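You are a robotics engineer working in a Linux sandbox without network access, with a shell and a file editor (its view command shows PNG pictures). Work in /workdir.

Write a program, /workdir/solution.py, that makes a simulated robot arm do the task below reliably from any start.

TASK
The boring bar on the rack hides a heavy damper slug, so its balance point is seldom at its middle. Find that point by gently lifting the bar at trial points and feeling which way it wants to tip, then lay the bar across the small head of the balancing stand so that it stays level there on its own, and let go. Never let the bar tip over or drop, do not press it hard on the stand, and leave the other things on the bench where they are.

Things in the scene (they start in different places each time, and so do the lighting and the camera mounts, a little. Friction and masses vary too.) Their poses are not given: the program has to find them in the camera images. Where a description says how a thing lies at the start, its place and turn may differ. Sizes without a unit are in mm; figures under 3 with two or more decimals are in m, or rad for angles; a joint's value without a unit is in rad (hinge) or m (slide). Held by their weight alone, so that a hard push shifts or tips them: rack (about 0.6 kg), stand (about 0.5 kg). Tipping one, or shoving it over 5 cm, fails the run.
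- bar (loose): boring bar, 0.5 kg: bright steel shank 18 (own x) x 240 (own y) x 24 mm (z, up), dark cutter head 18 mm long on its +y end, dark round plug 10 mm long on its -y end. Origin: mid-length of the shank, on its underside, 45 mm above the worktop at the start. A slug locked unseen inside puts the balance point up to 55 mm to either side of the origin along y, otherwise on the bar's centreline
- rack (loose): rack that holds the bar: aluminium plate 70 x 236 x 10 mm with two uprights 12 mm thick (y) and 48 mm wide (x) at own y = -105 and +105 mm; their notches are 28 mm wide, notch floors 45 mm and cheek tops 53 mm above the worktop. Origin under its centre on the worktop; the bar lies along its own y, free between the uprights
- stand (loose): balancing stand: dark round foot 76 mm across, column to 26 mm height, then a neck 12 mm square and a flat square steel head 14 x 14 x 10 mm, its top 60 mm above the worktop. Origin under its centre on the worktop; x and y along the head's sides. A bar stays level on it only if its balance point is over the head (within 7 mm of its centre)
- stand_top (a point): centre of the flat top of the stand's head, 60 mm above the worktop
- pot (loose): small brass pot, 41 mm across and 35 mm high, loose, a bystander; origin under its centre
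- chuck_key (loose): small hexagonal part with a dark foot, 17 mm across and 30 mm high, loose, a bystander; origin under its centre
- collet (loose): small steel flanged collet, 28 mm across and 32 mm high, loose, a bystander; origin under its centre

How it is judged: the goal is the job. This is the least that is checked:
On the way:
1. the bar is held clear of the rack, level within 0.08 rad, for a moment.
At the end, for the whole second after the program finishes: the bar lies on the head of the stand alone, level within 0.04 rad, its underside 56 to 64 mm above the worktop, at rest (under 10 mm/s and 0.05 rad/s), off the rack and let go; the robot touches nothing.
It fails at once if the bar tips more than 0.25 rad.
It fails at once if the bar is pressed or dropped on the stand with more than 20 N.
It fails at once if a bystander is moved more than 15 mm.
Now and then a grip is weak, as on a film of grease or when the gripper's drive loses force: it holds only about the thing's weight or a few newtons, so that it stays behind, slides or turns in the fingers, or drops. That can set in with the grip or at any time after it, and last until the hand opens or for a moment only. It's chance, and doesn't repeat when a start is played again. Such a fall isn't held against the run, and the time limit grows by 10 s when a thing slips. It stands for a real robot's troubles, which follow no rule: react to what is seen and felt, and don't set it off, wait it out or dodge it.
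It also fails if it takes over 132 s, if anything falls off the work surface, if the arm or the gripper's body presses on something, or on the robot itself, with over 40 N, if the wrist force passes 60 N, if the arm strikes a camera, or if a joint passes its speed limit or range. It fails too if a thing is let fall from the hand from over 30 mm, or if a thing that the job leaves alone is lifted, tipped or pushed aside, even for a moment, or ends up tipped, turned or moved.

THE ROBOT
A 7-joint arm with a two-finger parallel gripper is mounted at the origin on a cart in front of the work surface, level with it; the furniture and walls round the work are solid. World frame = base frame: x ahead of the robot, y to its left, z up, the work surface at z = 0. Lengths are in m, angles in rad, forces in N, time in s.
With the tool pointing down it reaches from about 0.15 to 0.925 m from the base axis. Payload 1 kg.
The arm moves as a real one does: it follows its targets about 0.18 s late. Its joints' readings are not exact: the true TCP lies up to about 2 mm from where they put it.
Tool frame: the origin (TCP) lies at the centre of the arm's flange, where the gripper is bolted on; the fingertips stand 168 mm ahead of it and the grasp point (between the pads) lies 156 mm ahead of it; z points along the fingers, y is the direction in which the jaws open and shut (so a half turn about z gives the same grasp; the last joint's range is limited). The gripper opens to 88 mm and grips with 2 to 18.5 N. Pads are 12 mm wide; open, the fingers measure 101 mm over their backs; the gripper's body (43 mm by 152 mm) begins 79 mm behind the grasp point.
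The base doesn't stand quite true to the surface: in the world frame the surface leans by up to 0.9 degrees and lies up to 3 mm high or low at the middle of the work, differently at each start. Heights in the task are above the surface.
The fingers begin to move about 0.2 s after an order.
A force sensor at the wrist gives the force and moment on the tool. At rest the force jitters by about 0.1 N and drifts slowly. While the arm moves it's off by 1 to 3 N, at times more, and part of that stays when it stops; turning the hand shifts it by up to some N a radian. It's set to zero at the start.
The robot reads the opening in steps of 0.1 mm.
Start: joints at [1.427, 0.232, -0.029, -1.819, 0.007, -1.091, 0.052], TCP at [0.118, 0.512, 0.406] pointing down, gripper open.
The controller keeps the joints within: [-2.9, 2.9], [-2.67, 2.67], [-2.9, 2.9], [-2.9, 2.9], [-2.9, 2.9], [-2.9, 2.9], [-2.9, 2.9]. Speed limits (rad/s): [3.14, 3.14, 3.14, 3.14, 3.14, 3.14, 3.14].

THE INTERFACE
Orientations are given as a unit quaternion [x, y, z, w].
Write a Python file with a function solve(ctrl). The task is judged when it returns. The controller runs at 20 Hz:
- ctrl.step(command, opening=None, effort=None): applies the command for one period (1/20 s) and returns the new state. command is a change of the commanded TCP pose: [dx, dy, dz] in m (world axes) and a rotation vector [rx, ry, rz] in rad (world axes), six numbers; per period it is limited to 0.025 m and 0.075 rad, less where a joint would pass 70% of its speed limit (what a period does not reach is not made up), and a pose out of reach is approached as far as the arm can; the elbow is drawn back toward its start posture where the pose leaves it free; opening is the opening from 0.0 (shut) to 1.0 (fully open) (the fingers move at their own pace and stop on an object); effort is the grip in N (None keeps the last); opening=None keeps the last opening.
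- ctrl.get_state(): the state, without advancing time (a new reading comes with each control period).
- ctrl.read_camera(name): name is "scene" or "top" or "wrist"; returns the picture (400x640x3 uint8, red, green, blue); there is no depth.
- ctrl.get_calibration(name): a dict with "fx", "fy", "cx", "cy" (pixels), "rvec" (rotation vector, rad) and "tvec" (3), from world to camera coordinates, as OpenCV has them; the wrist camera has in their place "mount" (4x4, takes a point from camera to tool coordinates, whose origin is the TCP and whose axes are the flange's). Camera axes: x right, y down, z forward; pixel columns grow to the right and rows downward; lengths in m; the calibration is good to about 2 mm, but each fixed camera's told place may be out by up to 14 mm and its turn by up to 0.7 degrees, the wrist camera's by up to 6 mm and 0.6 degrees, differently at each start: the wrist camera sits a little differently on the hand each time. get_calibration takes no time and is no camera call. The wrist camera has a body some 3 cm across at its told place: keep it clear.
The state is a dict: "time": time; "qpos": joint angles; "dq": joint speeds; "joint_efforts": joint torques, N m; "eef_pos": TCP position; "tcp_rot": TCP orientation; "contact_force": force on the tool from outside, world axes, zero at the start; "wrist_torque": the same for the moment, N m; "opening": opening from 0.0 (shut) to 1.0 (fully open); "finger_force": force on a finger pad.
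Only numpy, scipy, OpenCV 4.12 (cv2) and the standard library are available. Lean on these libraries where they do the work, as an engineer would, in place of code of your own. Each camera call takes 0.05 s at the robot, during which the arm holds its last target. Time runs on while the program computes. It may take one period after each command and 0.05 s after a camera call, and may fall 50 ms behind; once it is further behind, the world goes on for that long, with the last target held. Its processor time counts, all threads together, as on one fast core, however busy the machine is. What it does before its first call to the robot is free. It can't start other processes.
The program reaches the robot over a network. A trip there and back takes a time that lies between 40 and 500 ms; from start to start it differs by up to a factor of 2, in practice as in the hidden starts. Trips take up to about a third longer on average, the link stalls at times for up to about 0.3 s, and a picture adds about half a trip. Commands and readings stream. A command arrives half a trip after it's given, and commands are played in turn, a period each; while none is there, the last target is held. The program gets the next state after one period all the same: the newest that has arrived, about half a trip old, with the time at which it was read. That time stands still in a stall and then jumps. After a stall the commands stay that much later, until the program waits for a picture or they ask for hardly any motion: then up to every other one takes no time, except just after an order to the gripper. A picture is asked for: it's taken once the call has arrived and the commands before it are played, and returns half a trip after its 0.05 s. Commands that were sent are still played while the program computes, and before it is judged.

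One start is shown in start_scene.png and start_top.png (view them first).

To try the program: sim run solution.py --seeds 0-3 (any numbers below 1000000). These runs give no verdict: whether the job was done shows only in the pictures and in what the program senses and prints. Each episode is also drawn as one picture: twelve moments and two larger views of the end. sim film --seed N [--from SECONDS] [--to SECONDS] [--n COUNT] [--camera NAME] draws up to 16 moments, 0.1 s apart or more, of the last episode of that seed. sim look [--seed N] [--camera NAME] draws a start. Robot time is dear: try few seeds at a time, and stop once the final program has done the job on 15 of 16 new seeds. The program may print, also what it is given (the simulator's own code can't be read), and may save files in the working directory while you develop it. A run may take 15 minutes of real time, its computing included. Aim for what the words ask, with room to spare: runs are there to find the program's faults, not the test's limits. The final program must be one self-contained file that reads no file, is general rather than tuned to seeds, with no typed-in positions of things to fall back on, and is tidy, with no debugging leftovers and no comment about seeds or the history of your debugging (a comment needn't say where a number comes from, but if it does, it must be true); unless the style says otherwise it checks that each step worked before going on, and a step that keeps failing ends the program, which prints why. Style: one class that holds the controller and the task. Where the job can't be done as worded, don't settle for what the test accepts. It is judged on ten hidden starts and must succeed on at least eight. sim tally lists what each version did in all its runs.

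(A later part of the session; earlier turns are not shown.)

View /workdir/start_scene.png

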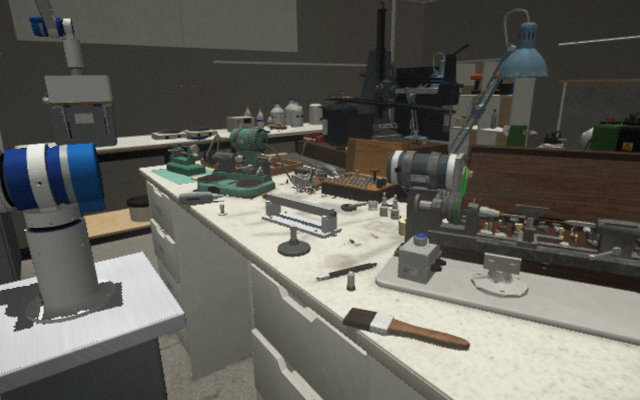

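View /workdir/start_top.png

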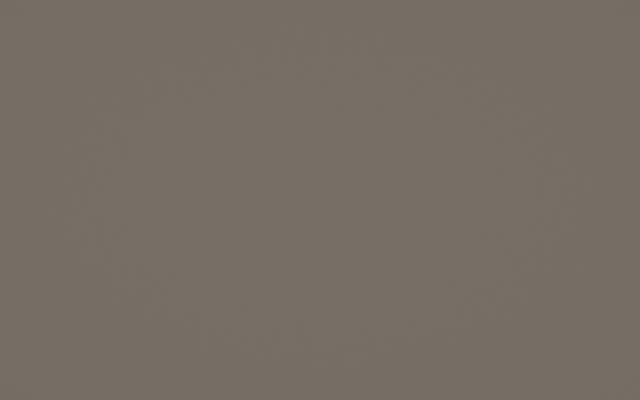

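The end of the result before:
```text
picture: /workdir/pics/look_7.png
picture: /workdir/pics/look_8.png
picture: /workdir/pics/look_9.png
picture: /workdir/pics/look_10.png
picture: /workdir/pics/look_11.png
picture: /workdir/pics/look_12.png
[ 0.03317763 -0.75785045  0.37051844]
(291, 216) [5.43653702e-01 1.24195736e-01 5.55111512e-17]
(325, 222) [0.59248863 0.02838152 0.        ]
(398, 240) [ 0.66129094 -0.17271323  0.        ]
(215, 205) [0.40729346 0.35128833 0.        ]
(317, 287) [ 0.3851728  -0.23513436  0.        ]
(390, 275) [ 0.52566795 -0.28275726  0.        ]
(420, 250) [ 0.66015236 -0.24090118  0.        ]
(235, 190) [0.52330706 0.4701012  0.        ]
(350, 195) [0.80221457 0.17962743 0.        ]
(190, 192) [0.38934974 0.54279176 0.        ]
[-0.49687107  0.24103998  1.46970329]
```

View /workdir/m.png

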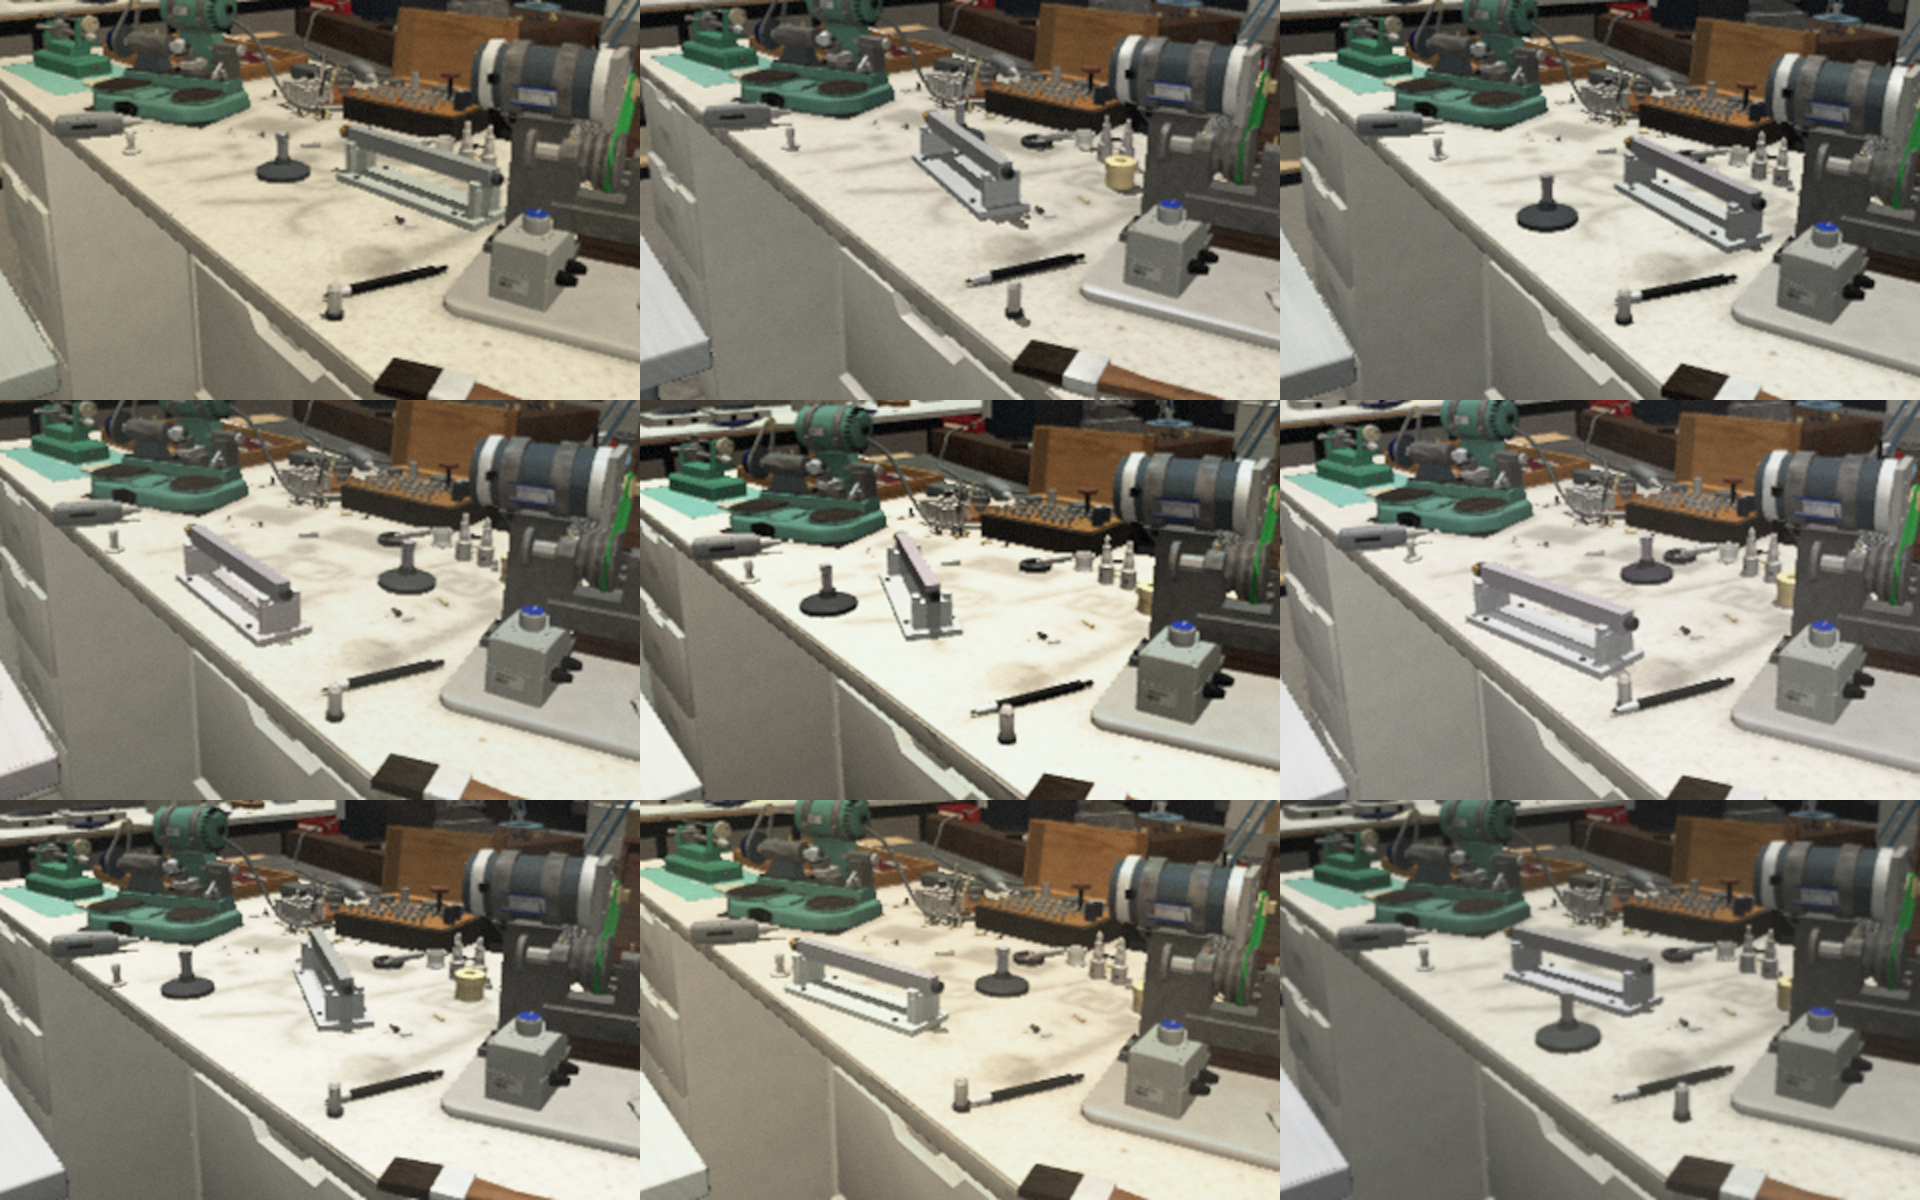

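```bash
cd /workdir; mkdir -p d; cat > base.py <<'E'
import numpy as np, cv2, pickle, os
from scipy.spatial.transform import Rotation as Rot
def down(yaw): return Rot.from_euler('z',yaw)*Rot.from_euler('x',np.pi)
class B:
    def __init__(s,c):
        s.c=c; s.s=c.get_state(); s.p=s.s['eef_pos'].copy(); s.R=Rot.from_quat(s.s['tcp_rot']); s.log=[]; s.pics=[]; s.tag=''
        s.cal={n:c.get_calibration(n) for n in ('scene','wrist')}
    def step(s,d=np.zeros(6),**k):
        s.s=s.c.step(d,**k); s.log.append(dict(s.s,cmd=s.p.copy(),tag=s.tag))
    def wait(s,t,**k):
        for i in range(round(t*20)): s.step(**k)
    def move(s,p,R=None,v=0.25,w=0.8):
        R=s.R if R is None else R
        dp=np.array(p)-s.p; dr=(R*s.R.inv()).as_rotvec()
        n=int(max(np.linalg.norm(dp)/v*1.57,np.linalg.norm(dr)/w*1.57,0.3)*20)+1
        u=np.diff(0.5-0.5*np.cos(np.linspace(0,np.pi,n+1)))
        for a in u:
            s.p=s.p+a*dp; s.step(np.r_[dp*a,dr*a])
        s.R=R
    def snap(s,n='wrist'):
        im=s.c.read_camera(n); s.step(); s.pics.append((n,im,dict(s.s),s.tag)); return im
    def save(s,name):
        i=0
        while os.path.exists(f'd/{name}{i}.pkl'): i+=1
        pickle.dump(dict(log=s.log,pics=s.pics,cal=s.cal),open(f'd/{name}{i}.pkl','wb')); print('saved',name,i)
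E
cat base.py > p1.py; cat >> p1.py <<'E'
def solve(c):
    b=B(c); b.snap('scene')
    for p,y in [((0.56,0.03,0.45),0),((0.54,0.1,0.45),np.pi/2),((0.54,0.1,0.33),np.pi/2),((0.54,-0.05,0.33),-np.pi/2),((0.54,-0.05,0.45),-np.pi/2)]:
        if y<0 and b.R.apply([1,0,0])[1]>0.5: b.move(b.p,down(0))
        b.move(p,down(y)); b.wait(1.2); b.snap()
        print(b.s['time'],b.s['eef_pos']-b.p,(Rot.from_quat(b.s['tcp_rot'])*b.R.inv()).as_rotvec(),b.s['qpos'].round(2),b.s['contact_force'].round(2),b.s['wrist_torque'].round(3))
    b.save('a')
E
sim run p1.py --seeds 1-2
python3 -c "
import cv2,numpy as np,pickle
rows=[]
for k in range(2):
  D=pickle.load(open(f'd/a{k}.pkl','rb')); I=[p[1][...,::-1] for p in D['pics']]
  rows+=[np.hstack(I[:3]),np.hstack(I[3:])]
cv2.imwrite('m.png',np.vstack(rows))"
```

View /workdir/m.png

```text
seed 1: ran (27.12 s)
  peaks (forces smoothed over 0.04 s; joint_speed as a share of its limit): {'wrist_N': 0.41, 'joint_speed': 0.24}
  printed:
    6.625 [ 9.47397883e-05 -1.23788679e-04  4.16806550e-04] [-8.60338519e-05 -1.04620006e-03 -3.92579522e-05] [ 0.27  0.29 -0.21 -1.65  0.06 -1.21  0.05] [-2.97  0.36  0.12] [-0.003  0.017 -0.016]
    11.6917 [ 8.82561908e-05 -5.04026596e-05  3.86568970e-04] [ 0.00098999 -0.00028969  0.00010386] [ 0.2   0.23  0.04 -1.71 -0.01 -1.2  -1.32] [ 0.67  0.45 -0.06] [ 0.005 -0.008  0.001]
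    14.4583 [-2.90043647e-04 -1.37366687e-04  5.43553582e-05] [7.96812461e-04 6.29109031e-04 5.12332246e-06] [ 0.23  0.35  0.01 -1.85 -0.   -0.94 -1.33] [ 0.4   0.77 -0.13] [ 0.001 -0.009 -0.004]
    22.6167 [ 7.23986251e-05 -1.25256274e-04  3.79671439e-04] [-9.47617685e-04  1.26412026e-04 -7.10177693e-05] [ 0.12  0.37 -0.2  -1.84  0.09 -0.94  1.46] [-3.13  3.62  0.19] [ 0.02   0.014 -0.07 ]
    25.375 [ 3.17983019e-05 -1.37410959e-04  4.25707449e-04] [-0.00089699  0.00034843 -0.00019112] [ 0.05  0.24 -0.11 -1.71  0.03 -1.2   1.51] [-3.05  3.57 -0.02] [ 0.022  0.013 -0.072]
    saved a 0
seed 2: ran (26.69 s)
  peaks (forces smoothed over 0.04 s; joint_speed as a share of its limit): {'wrist_N': 0.39, 'joint_speed': 0.23}
  printed:
    6.4917 [ 5.86394455e-05 -2.12926085e-04  4.32577176e-04] [-5.82963762e-05 -6.31979765e-04 -1.24878181e-04] [ 0.27  0.29 -0.21 -1.65  0.06 -1.21  0.05] [-1.11 -0.55  0.24] [ 0.005 -0.018 -0.015]
    11.4333 [ 8.35776495e-05 -1.42984270e-04  3.57695201e-04] [ 5.74170196e-04 -1.83859863e-04 -2.08369763e-05] [ 0.2   0.23  0.04 -1.71 -0.01 -1.2  -1.32] [ 0.19  0.03 -0.03] [-0.001  0.012 -0.011]
    14.15 [-3.12906048e-04 -2.48528496e-04 -3.10083012e-06] [ 2.99961234e-04  8.23575857e-04 -9.85176094e-05] [ 0.23  0.35  0.01 -1.85 -0.   -0.94 -1.33] [ 0.19  0.06 -0.08] [-0.004  0.     0.004]
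    22.35 [ 5.73085172e-05 -1.87299682e-04  4.08411860e-04] [-0.00049403  0.00010303 -0.00017859] [ 0.12  0.37 -0.2  -1.84  0.09 -0.94  1.46] [-1.54  0.59 -0.01] [-0.003 -0.01   0.002]
    24.9917 [ 5.41475164e-05 -1.78559955e-04  4.30053324e-04] [-0.00053537  0.00021404 -0.00010268] [ 0.05  0.24 -0.11 -1.71  0.03 -1.2   1.51] [-1.5   0.41  0.17] [ 0.003 -0.022 -0.003]
    saved a 1
seed 1 drawn, picture: /workdir/pics/film_3_1.png
seed 2 drawn, picture: /workdir/pics/film_3_2.png
2 run
```

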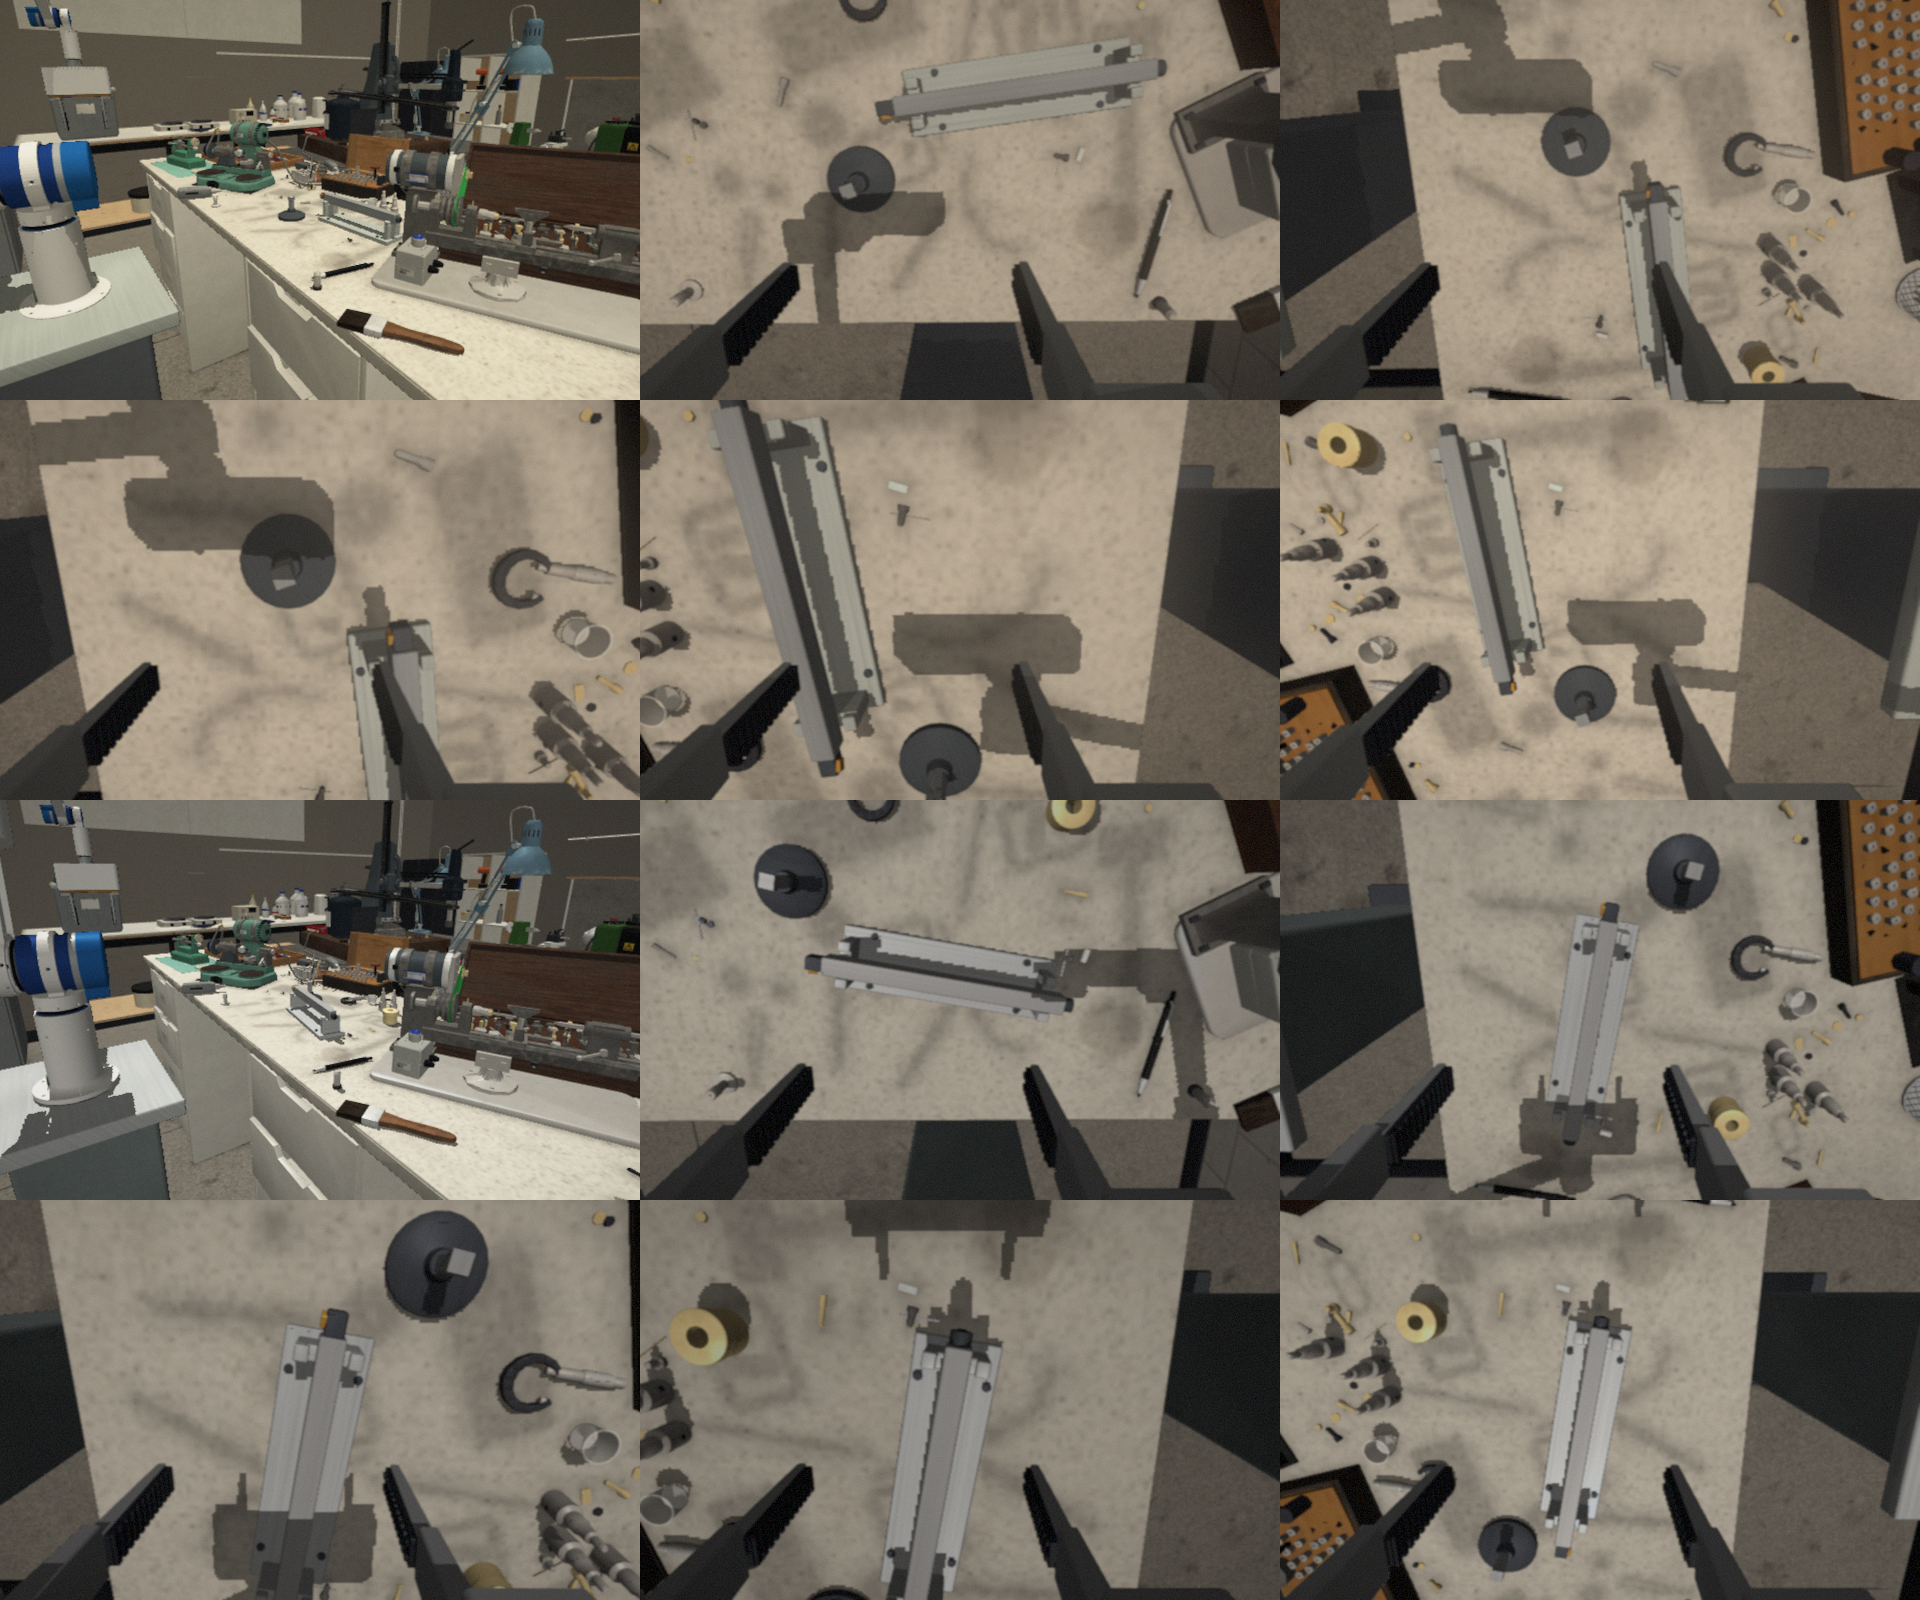

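```bash
cd /workdir; python3 -c "import matplotlib; print(matplotlib.__version__)"; python3 -c "
import cv2,numpy as np,pickle
A=pickle.load(open('d/a0.pkl','rb'));B=pickle.load(open('d/a1.pkl','rb'))
z=lambda D,i,x,y:cv2.resize(D['pics'][i][1][y:y+200,x:x+320,::-1],None,fx=3,fy=3,interpolation=cv2.INTER_CUBIC)
cv2.imwrite('m.png',np.vstack([np.hstack([z(A,1,220,0),z(B,1,140,60)]),np.hstack([z(A,3,180,90),z(B,3,220,0)]),np.hstack([z(A,4,20,0),z(B,4,150,80)])]))
for D in (A,B):
  print(D['cal']['wrist'])
  for l in D['log'][:330:4]: print(round(l['time'],2),l['eef_pos'].round(3),l['contact_force'].round(2),l['wrist_torque'].round(3))
"
```

View /workdir/m.png

```text
{'fx': 386.52440835617523, 'fy': 386.52440835617523, 'cx': 319.87545458007713, 'cy': 196.49891326526358, 'mount': array([[ 7.96614551e-04, -9.61999229e-01, -2.73050999e-01,
         7.15458729e-02],
       [ 9.99999210e-01,  5.00957377e-04,  1.15250745e-03,
         1.92004464e-02],
       [-9.71924368e-04, -2.73051701e-01,  9.61998869e-01,
         1.92006238e-02],
       [ 0.00000000e+00,  0.00000000e+00,  0.00000000e+00,
         1.00000000e+00]])}
0.48 [0.118 0.512 0.406] [ 0.   -0.03 -0.02] [ 0.004 -0.002  0.   ]
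0.68 [0.118 0.512 0.406] [-0.09  0.02 -0.04] [-0.004  0.003  0.006]
0.92 [0.118 0.512 0.406] [-0.   -0.04  0.01] [-0.008 -0.004 -0.004]
1.11 [0.118 0.512 0.406] [-0.09  0.08  0.03] [ 0.001 -0.003  0.009]
1.32 [0.12  0.51  0.406] [-0.09  0.21  0.57] [0.018 0.016 0.012]
1.49 [0.127 0.502 0.407] [-0.15  0.33  0.25] [-0.001  0.009  0.002]
1.7 [0.14  0.488 0.408] [-0.65 -0.22 -0.26] [ 0.011  0.    -0.002]
1.92 [0.158 0.468 0.41 ] [-0.15  0.1   0.62] [ 0.009  0.011 -0.007]
2.07 [0.174 0.451 0.412] [-0.53  0.16 -0.14] [-0.005  0.008 -0.011]
2.31 [0.203 0.42  0.415] [ 0.22 -0.05  0.59] [-0.001  0.01   0.004]
2.52 [0.232 0.388 0.418] [-0.87  0.16  1.15] [-0.002  0.015  0.006]
2.72 [0.262 0.355 0.421] [-0.66 -1.1   0.45] [-0.008  0.009  0.015]
2.92 [0.294 0.321 0.424] [-1.7  -0.77 -0.12] [-0.019  0.007  0.013]
3.12 [0.324 0.286 0.426] [-0.74 -0.7   0.14] [0.001 0.023 0.008]
3.31 [0.355 0.252 0.43 ] [-1.9   0.42 -0.28] [-0.009  0.005  0.012]
3.51 [0.388 0.216 0.433] [-2.85 -0.23  0.41] [-0.     0.009  0.008]
3.7 [0.418 0.183 0.436] [-2.19 -0.59 -0.92] [-0.015  0.012  0.   ]
3.92 [0.45  0.147 0.44 ] [-3.26  0.18 -1.17] [-0.     0.005  0.003]
4.12 [0.478 0.118 0.442] [-1.88 -0.42  0.54] [ 0.004  0.019 -0.006]
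4.29 [0.499 0.093 0.445] [-2.11  0.07  0.31] [ 0.006  0.    -0.002]
4.51 [0.521 0.068 0.447] [-2.63  0.45  0.24] [-0.008  0.018 -0.011]
4.71 [0.538 0.051 0.449] [-2.1  -0.75 -0.34] [ 0.008  0.019 -0.007]
4.91 [0.55  0.04  0.449] [-2.95 -0.01 -0.21] [ 0.     0.015 -0.012]
5.09 [0.557 0.033 0.45 ] [-2.99  0.31  0.2 ] [ 0.005  0.01  -0.01 ]
5.32 [0.56 0.03 0.45] [-2.94  0.32  0.19] [-0.009  0.01  -0.017]
5.5 [0.561 0.03  0.45 ] [-2.9   0.06  0.11] [ 0.011  0.016 -0.009]
5.72 [0.56  0.03  0.451] [-3.09  0.22 -0.05] [-0.01   0.017 -0.007]
6.62 [0.56 0.03 0.45] [-2.97  0.36  0.12] [-0.003  0.017 -0.016]
6.83 [0.56 0.03 0.45] [-3.01  0.29  0.16] [ 0.013  0.02  -0.008]
7.02 [0.56 0.03 0.45] [-2.9   0.3   0.14] [-0.009  0.014 -0.012]
7.22 [0.56 0.03 0.45] [-2.99  0.1  -0.04] [-0.004  0.016 -0.007]
7.42 [0.56  0.031 0.45 ] [-2.99  0.02  0.  ] [-0.004  0.005 -0.023]
7.62 [0.559 0.033 0.45 ] [-2.98 -0.01 -0.2 ] [ 0.     0.016 -0.007]
7.8 [0.558 0.036 0.45 ] [-2.93 -0.23  0.64] [ 0.004  0.023 -0.011]
7.99 [0.557 0.04  0.45 ] [-2.55  0.01  0.72] [-0.004  0.012 -0.008]
8.22 [0.555 0.046 0.45 ] [-2.27  0.01 -0.27] [-0.001  0.015  0.015]
8.41 [0.554 0.052 0.45 ] [-1.26 -0.49  0.29] [-0.004  0.018 -0.008]
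8.62 [0.552 0.059 0.45 ] [-1.3   0.15 -0.61] [-0.004  0.02   0.017]
8.82 [0.55  0.066 0.45 ] [-0.88 -1.07 -0.1 ] [0.009 0.011 0.002]
9.03 [0.548 0.073 0.45 ] [-0.81 -0.88 -0.36] [-0.001  0.005  0.006]
9.22 [0.546 0.08  0.45 ] [-0.17 -0.13  0.43] [ 0.005  0.001 -0.003]
9.42 [0.544 0.086 0.45 ] [-0.3   0.19 -0.29] [ 0.006  0.006 -0.01 ]
9.6 [0.543 0.091 0.45 ] [-0.08  0.51  0.29] [-0.004  0.002 -0.007]
9.82 [0.542 0.095 0.45 ] [0.64 0.15 0.43] [-0.001 -0.002  0.005]
10.03 [0.541 0.097 0.45 ] [0.53 0.27 0.02] [ 0.005 -0.008 -0.011]
10.19 [0.54  0.099 0.45 ] [0.71 0.7  0.39] [-0.002 -0.014 -0.015]
10.39 [0.54  0.101 0.45 ] [ 0.52  0.38 -0.  ] [ 0.001 -0.002  0.001]
10.61 [0.539 0.1   0.451] [ 0.71  0.56 -0.05] [ 0.002  0.002 -0.017]
10.8 [0.54  0.1   0.451] [0.52 0.52 0.03] [-0.015 -0.002 -0.004]
11.74 [0.54 0.1  0.45] [ 0.76  0.44 -0.01] [-0.004 -0.003 -0.002]
11.95 [0.54 0.1  0.45] [ 0.63  0.38 -0.04] [ 0.003 -0.004 -0.012]
12.15 [0.54 0.1  0.45] [ 0.67  0.46 -0.12] [ 0.003 -0.016 -0.016]
12.32 [0.541 0.1   0.449] [0.88 0.14 0.29] [-0.008 -0.005 -0.011]
12.55 [0.541 0.1   0.42 ] [1.04 0.57 1.22] [-0.005  0.002  0.003]
12.72 [0.541 0.1   0.383] [-0.02 -0.41  0.83] [-0.004 -0.007  0.002]
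12.93 [0.54  0.1   0.346] [1.19 0.61 0.58] [ 0.008 -0.005 -0.008]
13.15 [0.54  0.1   0.332] [0.34 0.59 0.18] [-0.005 -0.009  0.007]
13.35 [0.54  0.1   0.331] [0.57 0.54 0.15] [-0.001  0.001 -0.014]
13.5 [0.54  0.1   0.331] [0.43 0.56 0.27] [ 0.02   0.011 -0.008]
14.46 [0.54 0.1  0.33] [ 0.4   0.77 -0.13] [ 0.001 -0.009 -0.004]
14.66 [0.54 0.1  0.33] [ 0.5   0.67 -0.04] [ 0.    -0.014  0.003]
14.87 [0.54 0.1  0.33] [ 0.44  0.66 -0.02] [-0.001  0.003 -0.017]
15.05 [0.54 0.1  0.33] [0.37 0.7  0.02] [-0.001 -0.002  0.008]
15.27 [0.54 0.1  0.33] [ 0.32  0.75 -0.11] [ 0.008 -0.007 -0.009]
15.45 [0.54 0.1  0.33] [0.25 0.22 0.15] [ 0.007 -0.008  0.01 ]
15.66 [0.54 0.1  0.33] [-0.04  0.52 -0.2 ] [0.    0.002 0.004]
15.85 [0.54 0.1  0.33] [-0.17  0.06  0.16] [-0.001 -0.006  0.007]
16.06 [0.54 0.1  0.33] [-0.38 -0.71 -0.5 ] [ 0.011  0.003 -0.   ]
16.23 [0.54 0.1  0.33] [-0.58  0.2  -0.1 ] [-0.005  0.003 -0.001]
16.42 [0.54 0.1  0.33] [-0.91 -0.28  0.02] [-0.005  0.007  0.001]
16.67 [0.54 0.1  0.33] [-1.32 -0.81  0.19] [0.013 0.019 0.002]
16.86 [0.54 0.1  0.33] [-1.21 -0.25 -0.45] [ 0.004  0.011 -0.004]
17.03 [0.54 0.1  0.33] [-1.56 -0.29  0.18] [ 0.011  0.005 -0.004]
17.26 [0.54 0.1  0.33] [-2.45 -0.69 -0.27] [0.008 0.01  0.005]
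17.47 [0.54 0.1  0.33] [-2.08 -0.06  0.08] [ 0.003  0.02  -0.014]
17.64 [0.54 0.1  0.33] [-2.94  0.06 -0.16] [0.002 0.004 0.008]
17.87 [0.54 0.1  0.33] [-2.3   0.23  0.27] [ 0.     0.011 -0.013]
18.06 [0.541 0.1   0.33 ] [-2.67  0.38 -0.01] [ 0.004  0.016 -0.018]
18.25 [0.541 0.1   0.33 ] [-2.64  0.08  0.32] [ 0.005  0.022 -0.009]
18.46 [0.54  0.097 0.33 ] [-3.04  0.14  0.04] [ 0.003  0.017 -0.031]
18.66 [0.54  0.092 0.33 ] [-2.84  0.12 -0.05] [ 0.003  0.018 -0.009]
18.87 [0.54  0.084 0.33 ] [-3.22  0.54  0.72] [ 0.018  0.026 -0.022]
19.06 [0.54  0.074 0.33 ] [-3.65  0.5  -0.37] [ 0.004  0.023 -0.036]
{'fx': 386.52440835617523, 'fy': 386.52440835617523, 'cx': 319.87545458007713, 'cy': 196.49891326526358, 'mount': array([[ 7.96614551e-04, -9.61999229e-01, -2.73050999e-01,
         7.15507448e-02],
       [ 9.99999210e-01,  5.00957377e-04,  1.15250745e-03,
         1.92141018e-02],
       [-9.71924368e-04, -2.73051701e-01,  9.61998869e-01,
         1.92001205e-02],
       [ 0.00000000e+00,  0.00000000e+00,  0.00000000e+00,
         1.00000000e+00]])}
0.45 [0.118 0.512 0.406] [ 0.03  0.01 -0.04] [-0.017 -0.007 -0.004]
0.65 [0.118 0.512 0.406] [ 0.02 -0.1  -0.  ] [ 0.001  0.004 -0.009]
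0.86 [0.118 0.512 0.406] [ 0.08 -0.04 -0.08] [ 0.001  0.003 -0.001]
1.05 [0.118 0.512 0.406] [ 0.08 -0.03 -0.05] [-0.003  0.005 -0.005]
1.23 [0.121 0.509 0.407] [-0.42 -0.12  0.25] [ 0.014 -0.001  0.003]
1.45 [0.131 0.498 0.407] [ 0.01  0.09 -0.67] [ 0.01   0.006 -0.007]
1.66 [0.145 0.482 0.409] [-0.5  -0.3  -0.33] [-0.001  0.013  0.003]
1.84 [0.161 0.465 0.41 ] [ 0.67 -0.08 -0.34] [ 0.011  0.006 -0.018]
2.04 [0.183 0.441 0.413] [-0.17 -0.49  0.17] [ 0.002 -0.003 -0.004]
2.25 [0.21  0.413 0.415] [-0.95 -0.63  0.19] [ 0.     0.006 -0.016]
2.45 [0.238 0.382 0.418] [-0.67 -0.32 -0.18] [-0.002 -0.003  0.001]
2.62 [0.263 0.354 0.421] [-0.43  0.08  0.2 ] [-0.004  0.007 -0.01 ]
2.86 [0.302 0.312 0.424] [-0.74  0.07 -0.28] [ 0.009  0.003 -0.006]
3.04 [0.332 0.278 0.427] [ 0.16 -1.08  0.46] [-0.003  0.003 -0.019]
3.26 [0.367 0.238 0.431] [-1.   -1.05 -0.74] [ 0.001 -0.013 -0.005]
3.45 [0.399 0.204 0.434] [-0.72  0.28  0.25] [-0.003 -0.001 -0.015]
3.63 [0.427 0.173 0.437] [-0.83 -1.07  0.15] [ 0.005  0.003 -0.012]
3.86 [0.46  0.137 0.441] [-0.81 -0.87  1.08] [ 0.013  0.004 -0.011]
4.04 [0.484 0.111 0.443] [ 0.76 -1.04 -0.5 ] [-0.008 -0.017 -0.008]
4.26 [0.507 0.083 0.446] [ 0.22 -0.58  0.08] [-0.003 -0.004 -0.02 ]
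4.45 [0.526 0.063 0.448] [-0.81  0.08 -0.11] [-0.005  0.002 -0.012]
4.66 [0.542 0.048 0.449] [-0.91 -0.53  0.46] [ 0.007 -0.025 -0.014]
4.86 [0.553 0.037 0.45 ] [-0.49 -0.62 -0.39] [ 0.007 -0.007 -0.018]
5.06 [0.558 0.031 0.45 ] [-1.06 -0.63 -0.24] [ 0.    -0.004 -0.014]
5.24 [0.56 0.03 0.45] [-1.03 -0.52 -0.05] [ 0.008 -0.009 -0.021]
5.45 [0.561 0.03  0.451] [-1.13 -0.52  0.11] [ 0.005 -0.011 -0.028]
5.64 [0.56  0.03  0.451] [-1.1  -0.37  0.15] [-0.002 -0.011 -0.029]
6.49 [0.56 0.03 0.45] [-1.11 -0.55  0.24] [ 0.005 -0.018 -0.015]
6.69 [0.56 0.03 0.45] [-1.14 -0.55  0.1 ] [ 0.005  0.004 -0.018]
6.89 [0.56 0.03 0.45] [-0.94 -0.54  0.22] [ 0.005 -0.005 -0.007]
7.08 [0.56 0.03 0.45] [-0.98 -0.55 -0.  ] [ 0.005  0.002 -0.006]
7.29 [0.56  0.031 0.45 ] [-1.14 -0.84  0.3 ] [ 0.024 -0.009 -0.003]
7.49 [0.559 0.034 0.45 ] [-0.74 -0.56  0.02] [ 0.006  0.002 -0.011]
7.68 [0.558 0.037 0.45 ] [-0.69 -1.17  0.13] [ 0.004 -0.005 -0.004]
7.88 [0.557 0.042 0.45 ] [-1.08 -1.32  0.21] [ 0.019 -0.013 -0.007]
8.09 [0.555 0.048 0.45 ] [-0.78 -0.47  0.94] [ 0.002 -0.    -0.018]
8.28 [0.553 0.054 0.45 ] [-0.87 -0.66  0.03] [-0.002  0.009 -0.01 ]
8.49 [0.551 0.061 0.45 ] [ 0.18 -1.39 -0.34] [ 0.01   0.006 -0.001]
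8.69 [0.549 0.068 0.45 ] [ 0.08 -0.79 -0.34] [-0.007 -0.007 -0.015]
8.88 [0.547 0.075 0.45 ] [-0.3  -0.37 -0.17] [ 0.011 -0.005 -0.001]
9.05 [0.546 0.08  0.45 ] [-0.1  -0.65  0.3 ] [ 0.004 -0.005 -0.001]
9.29 [0.544 0.087 0.45 ] [ 0.25 -0.3   0.04] [ 0.009 -0.003 -0.001]
9.48 [0.542 0.092 0.45 ] [-0.08  0.02 -0.27] [-0.004  0.007 -0.01 ]
9.69 [0.541 0.095 0.45 ] [ 0.41 -0.33 -0.16] [ 0.001  0.002 -0.004]
9.87 [0.541 0.097 0.45 ] [ 0.04  0.06 -0.21] [ 0.004  0.007 -0.003]
10.07 [0.54 0.1  0.45] [ 0.11 -0.05 -0.01] [0.015 0.002 0.009]
10.28 [0.54 0.1  0.45] [ 0.19 -0.06 -0.16] [ 0.001  0.004 -0.003]
10.49 [0.539 0.1   0.451] [-0.   -0.14 -0.2 ] [-0.003  0.013 -0.009]
10.69 [0.54 0.1  0.45] [0.34 0.11 0.  ] [-0.003  0.014 -0.004]
11.48 [0.54 0.1  0.45] [ 0.22 -0.09 -0.06] [-0.005 -0.003 -0.002]
11.72 [0.54 0.1  0.45] [ 0.22 -0.18  0.  ] [ 0.015  0.011 -0.003]
11.89 [0.54 0.1  0.45] [ 0.2  -0.17 -0.09] [ 0.     0.001 -0.007]
12.12 [0.541 0.1   0.446] [ 0.27  0.11 -0.25] [ 0.01  -0.002  0.011]
12.28 [0.541 0.1   0.423] [ 0.02 -0.41  0.8 ] [-0.006 -0.001 -0.003]
12.53 [0.541 0.1   0.372] [ 0.34 -0.83 -0.48] [-0.005  0.008 -0.003]
12.7 [0.54  0.1   0.342] [ 0.17 -0.51  0.22] [-0.003  0.003 -0.003]
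12.9 [0.54  0.1   0.332] [-0.06  0.17 -0.06] [-0.009 -0.003 -0.002]
13.12 [0.54  0.1   0.331] [0.14 0.04 0.02] [0.001 0.013 0.003]
13.31 [0.54  0.1   0.331] [0.03 0.12 0.05] [-0.013  0.004 -0.009]
14.15 [0.54 0.1  0.33] [ 0.19  0.06 -0.08] [-0.004  0.     0.004]
14.34 [0.54 0.1  0.33] [ 0.19  0.26 -0.22] [ 0.004 -0.007 -0.014]
14.56 [0.54 0.1  0.33] [ 0.18  0.12 -0.11] [ 0.003  0.008 -0.007]
14.72 [0.54 0.1  0.33] [0.19 0.14 0.01] [ 0.002  0.012 -0.009]
14.96 [0.54 0.1  0.33] [-0.21 -0.12  0.08] [-0.007 -0.008 -0.012]
15.14 [0.54 0.1  0.33] [0.01 0.07 0.28] [ 0.007 -0.     0.   ]
15.35 [0.54 0.1  0.33] [-0.12  0.19  0.4 ] [-0.003  0.    -0.006]
15.55 [0.54 0.1  0.33] [-0.15 -0.04  0.22] [-0.004 -0.006 -0.005]
15.76 [0.54 0.1  0.33] [-0.04  0.46  0.42] [-0.005 -0.001 -0.001]
15.95 [0.54 0.1  0.33] [ 0.63 -0.46  0.34] [ 0.005 -0.001 -0.014]
16.16 [0.54 0.1  0.33] [-0.6  -0.49 -0.33] [ 0.002 -0.001 -0.004]
16.32 [0.54 0.1  0.33] [-0.08 -0.34  0.42] [0.004 0.003 0.003]
16.55 [0.54 0.1  0.33] [-0.35 -0.94 -0.07] [ 0.01   0.011 -0.011]
16.74 [0.54 0.1  0.33] [-1.11 -0.88  0.33] [ 0.004  0.005 -0.019]
16.96 [0.54 0.1  0.33] [-0.38 -0.31 -0.05] [ 0.009 -0.015 -0.017]
17.15 [0.54 0.1  0.33] [-1.25 -0.51 -0.17] [ 0.003 -0.004 -0.023]
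17.35 [0.54 0.1  0.33] [-0.99  0.09 -0.01] [ 0.004 -0.012 -0.009]
17.55 [0.54 0.1  0.33] [-0.81 -0.42  0.11] [-0.    -0.022 -0.014]
17.75 [0.54 0.1  0.33] [-1.12 -0.63 -0.43] [ 0.014 -0.003 -0.008]
17.95 [0.541 0.1   0.33 ] [-1.09 -0.58 -0.01] [ 0.017 -0.007 -0.013]
18.16 [0.54  0.097 0.33 ] [-0.54 -0.61  0.01] [ 0.018  0.005 -0.014]
18.34 [0.54  0.092 0.33 ] [-0.39 -0.71 -0.13] [ 0.021 -0.003 -0.014]
18.53 [0.54  0.086 0.33 ] [-0.91  0.14 -0.87] [ 0.013 -0.007 -0.024]
18.76 [0.54  0.074 0.33 ] [-0.96  0.1   0.03] [ 0.016  0.001 -0.016]
Traceback (most recent call last):
  File "<string>", line 1, in <module>
    import matplotlib; print(matplotlib.__version__)
    ^^^^^^^^^^^^^^^^^
ModuleNotFoundError: No module named 'matplotlib'
```

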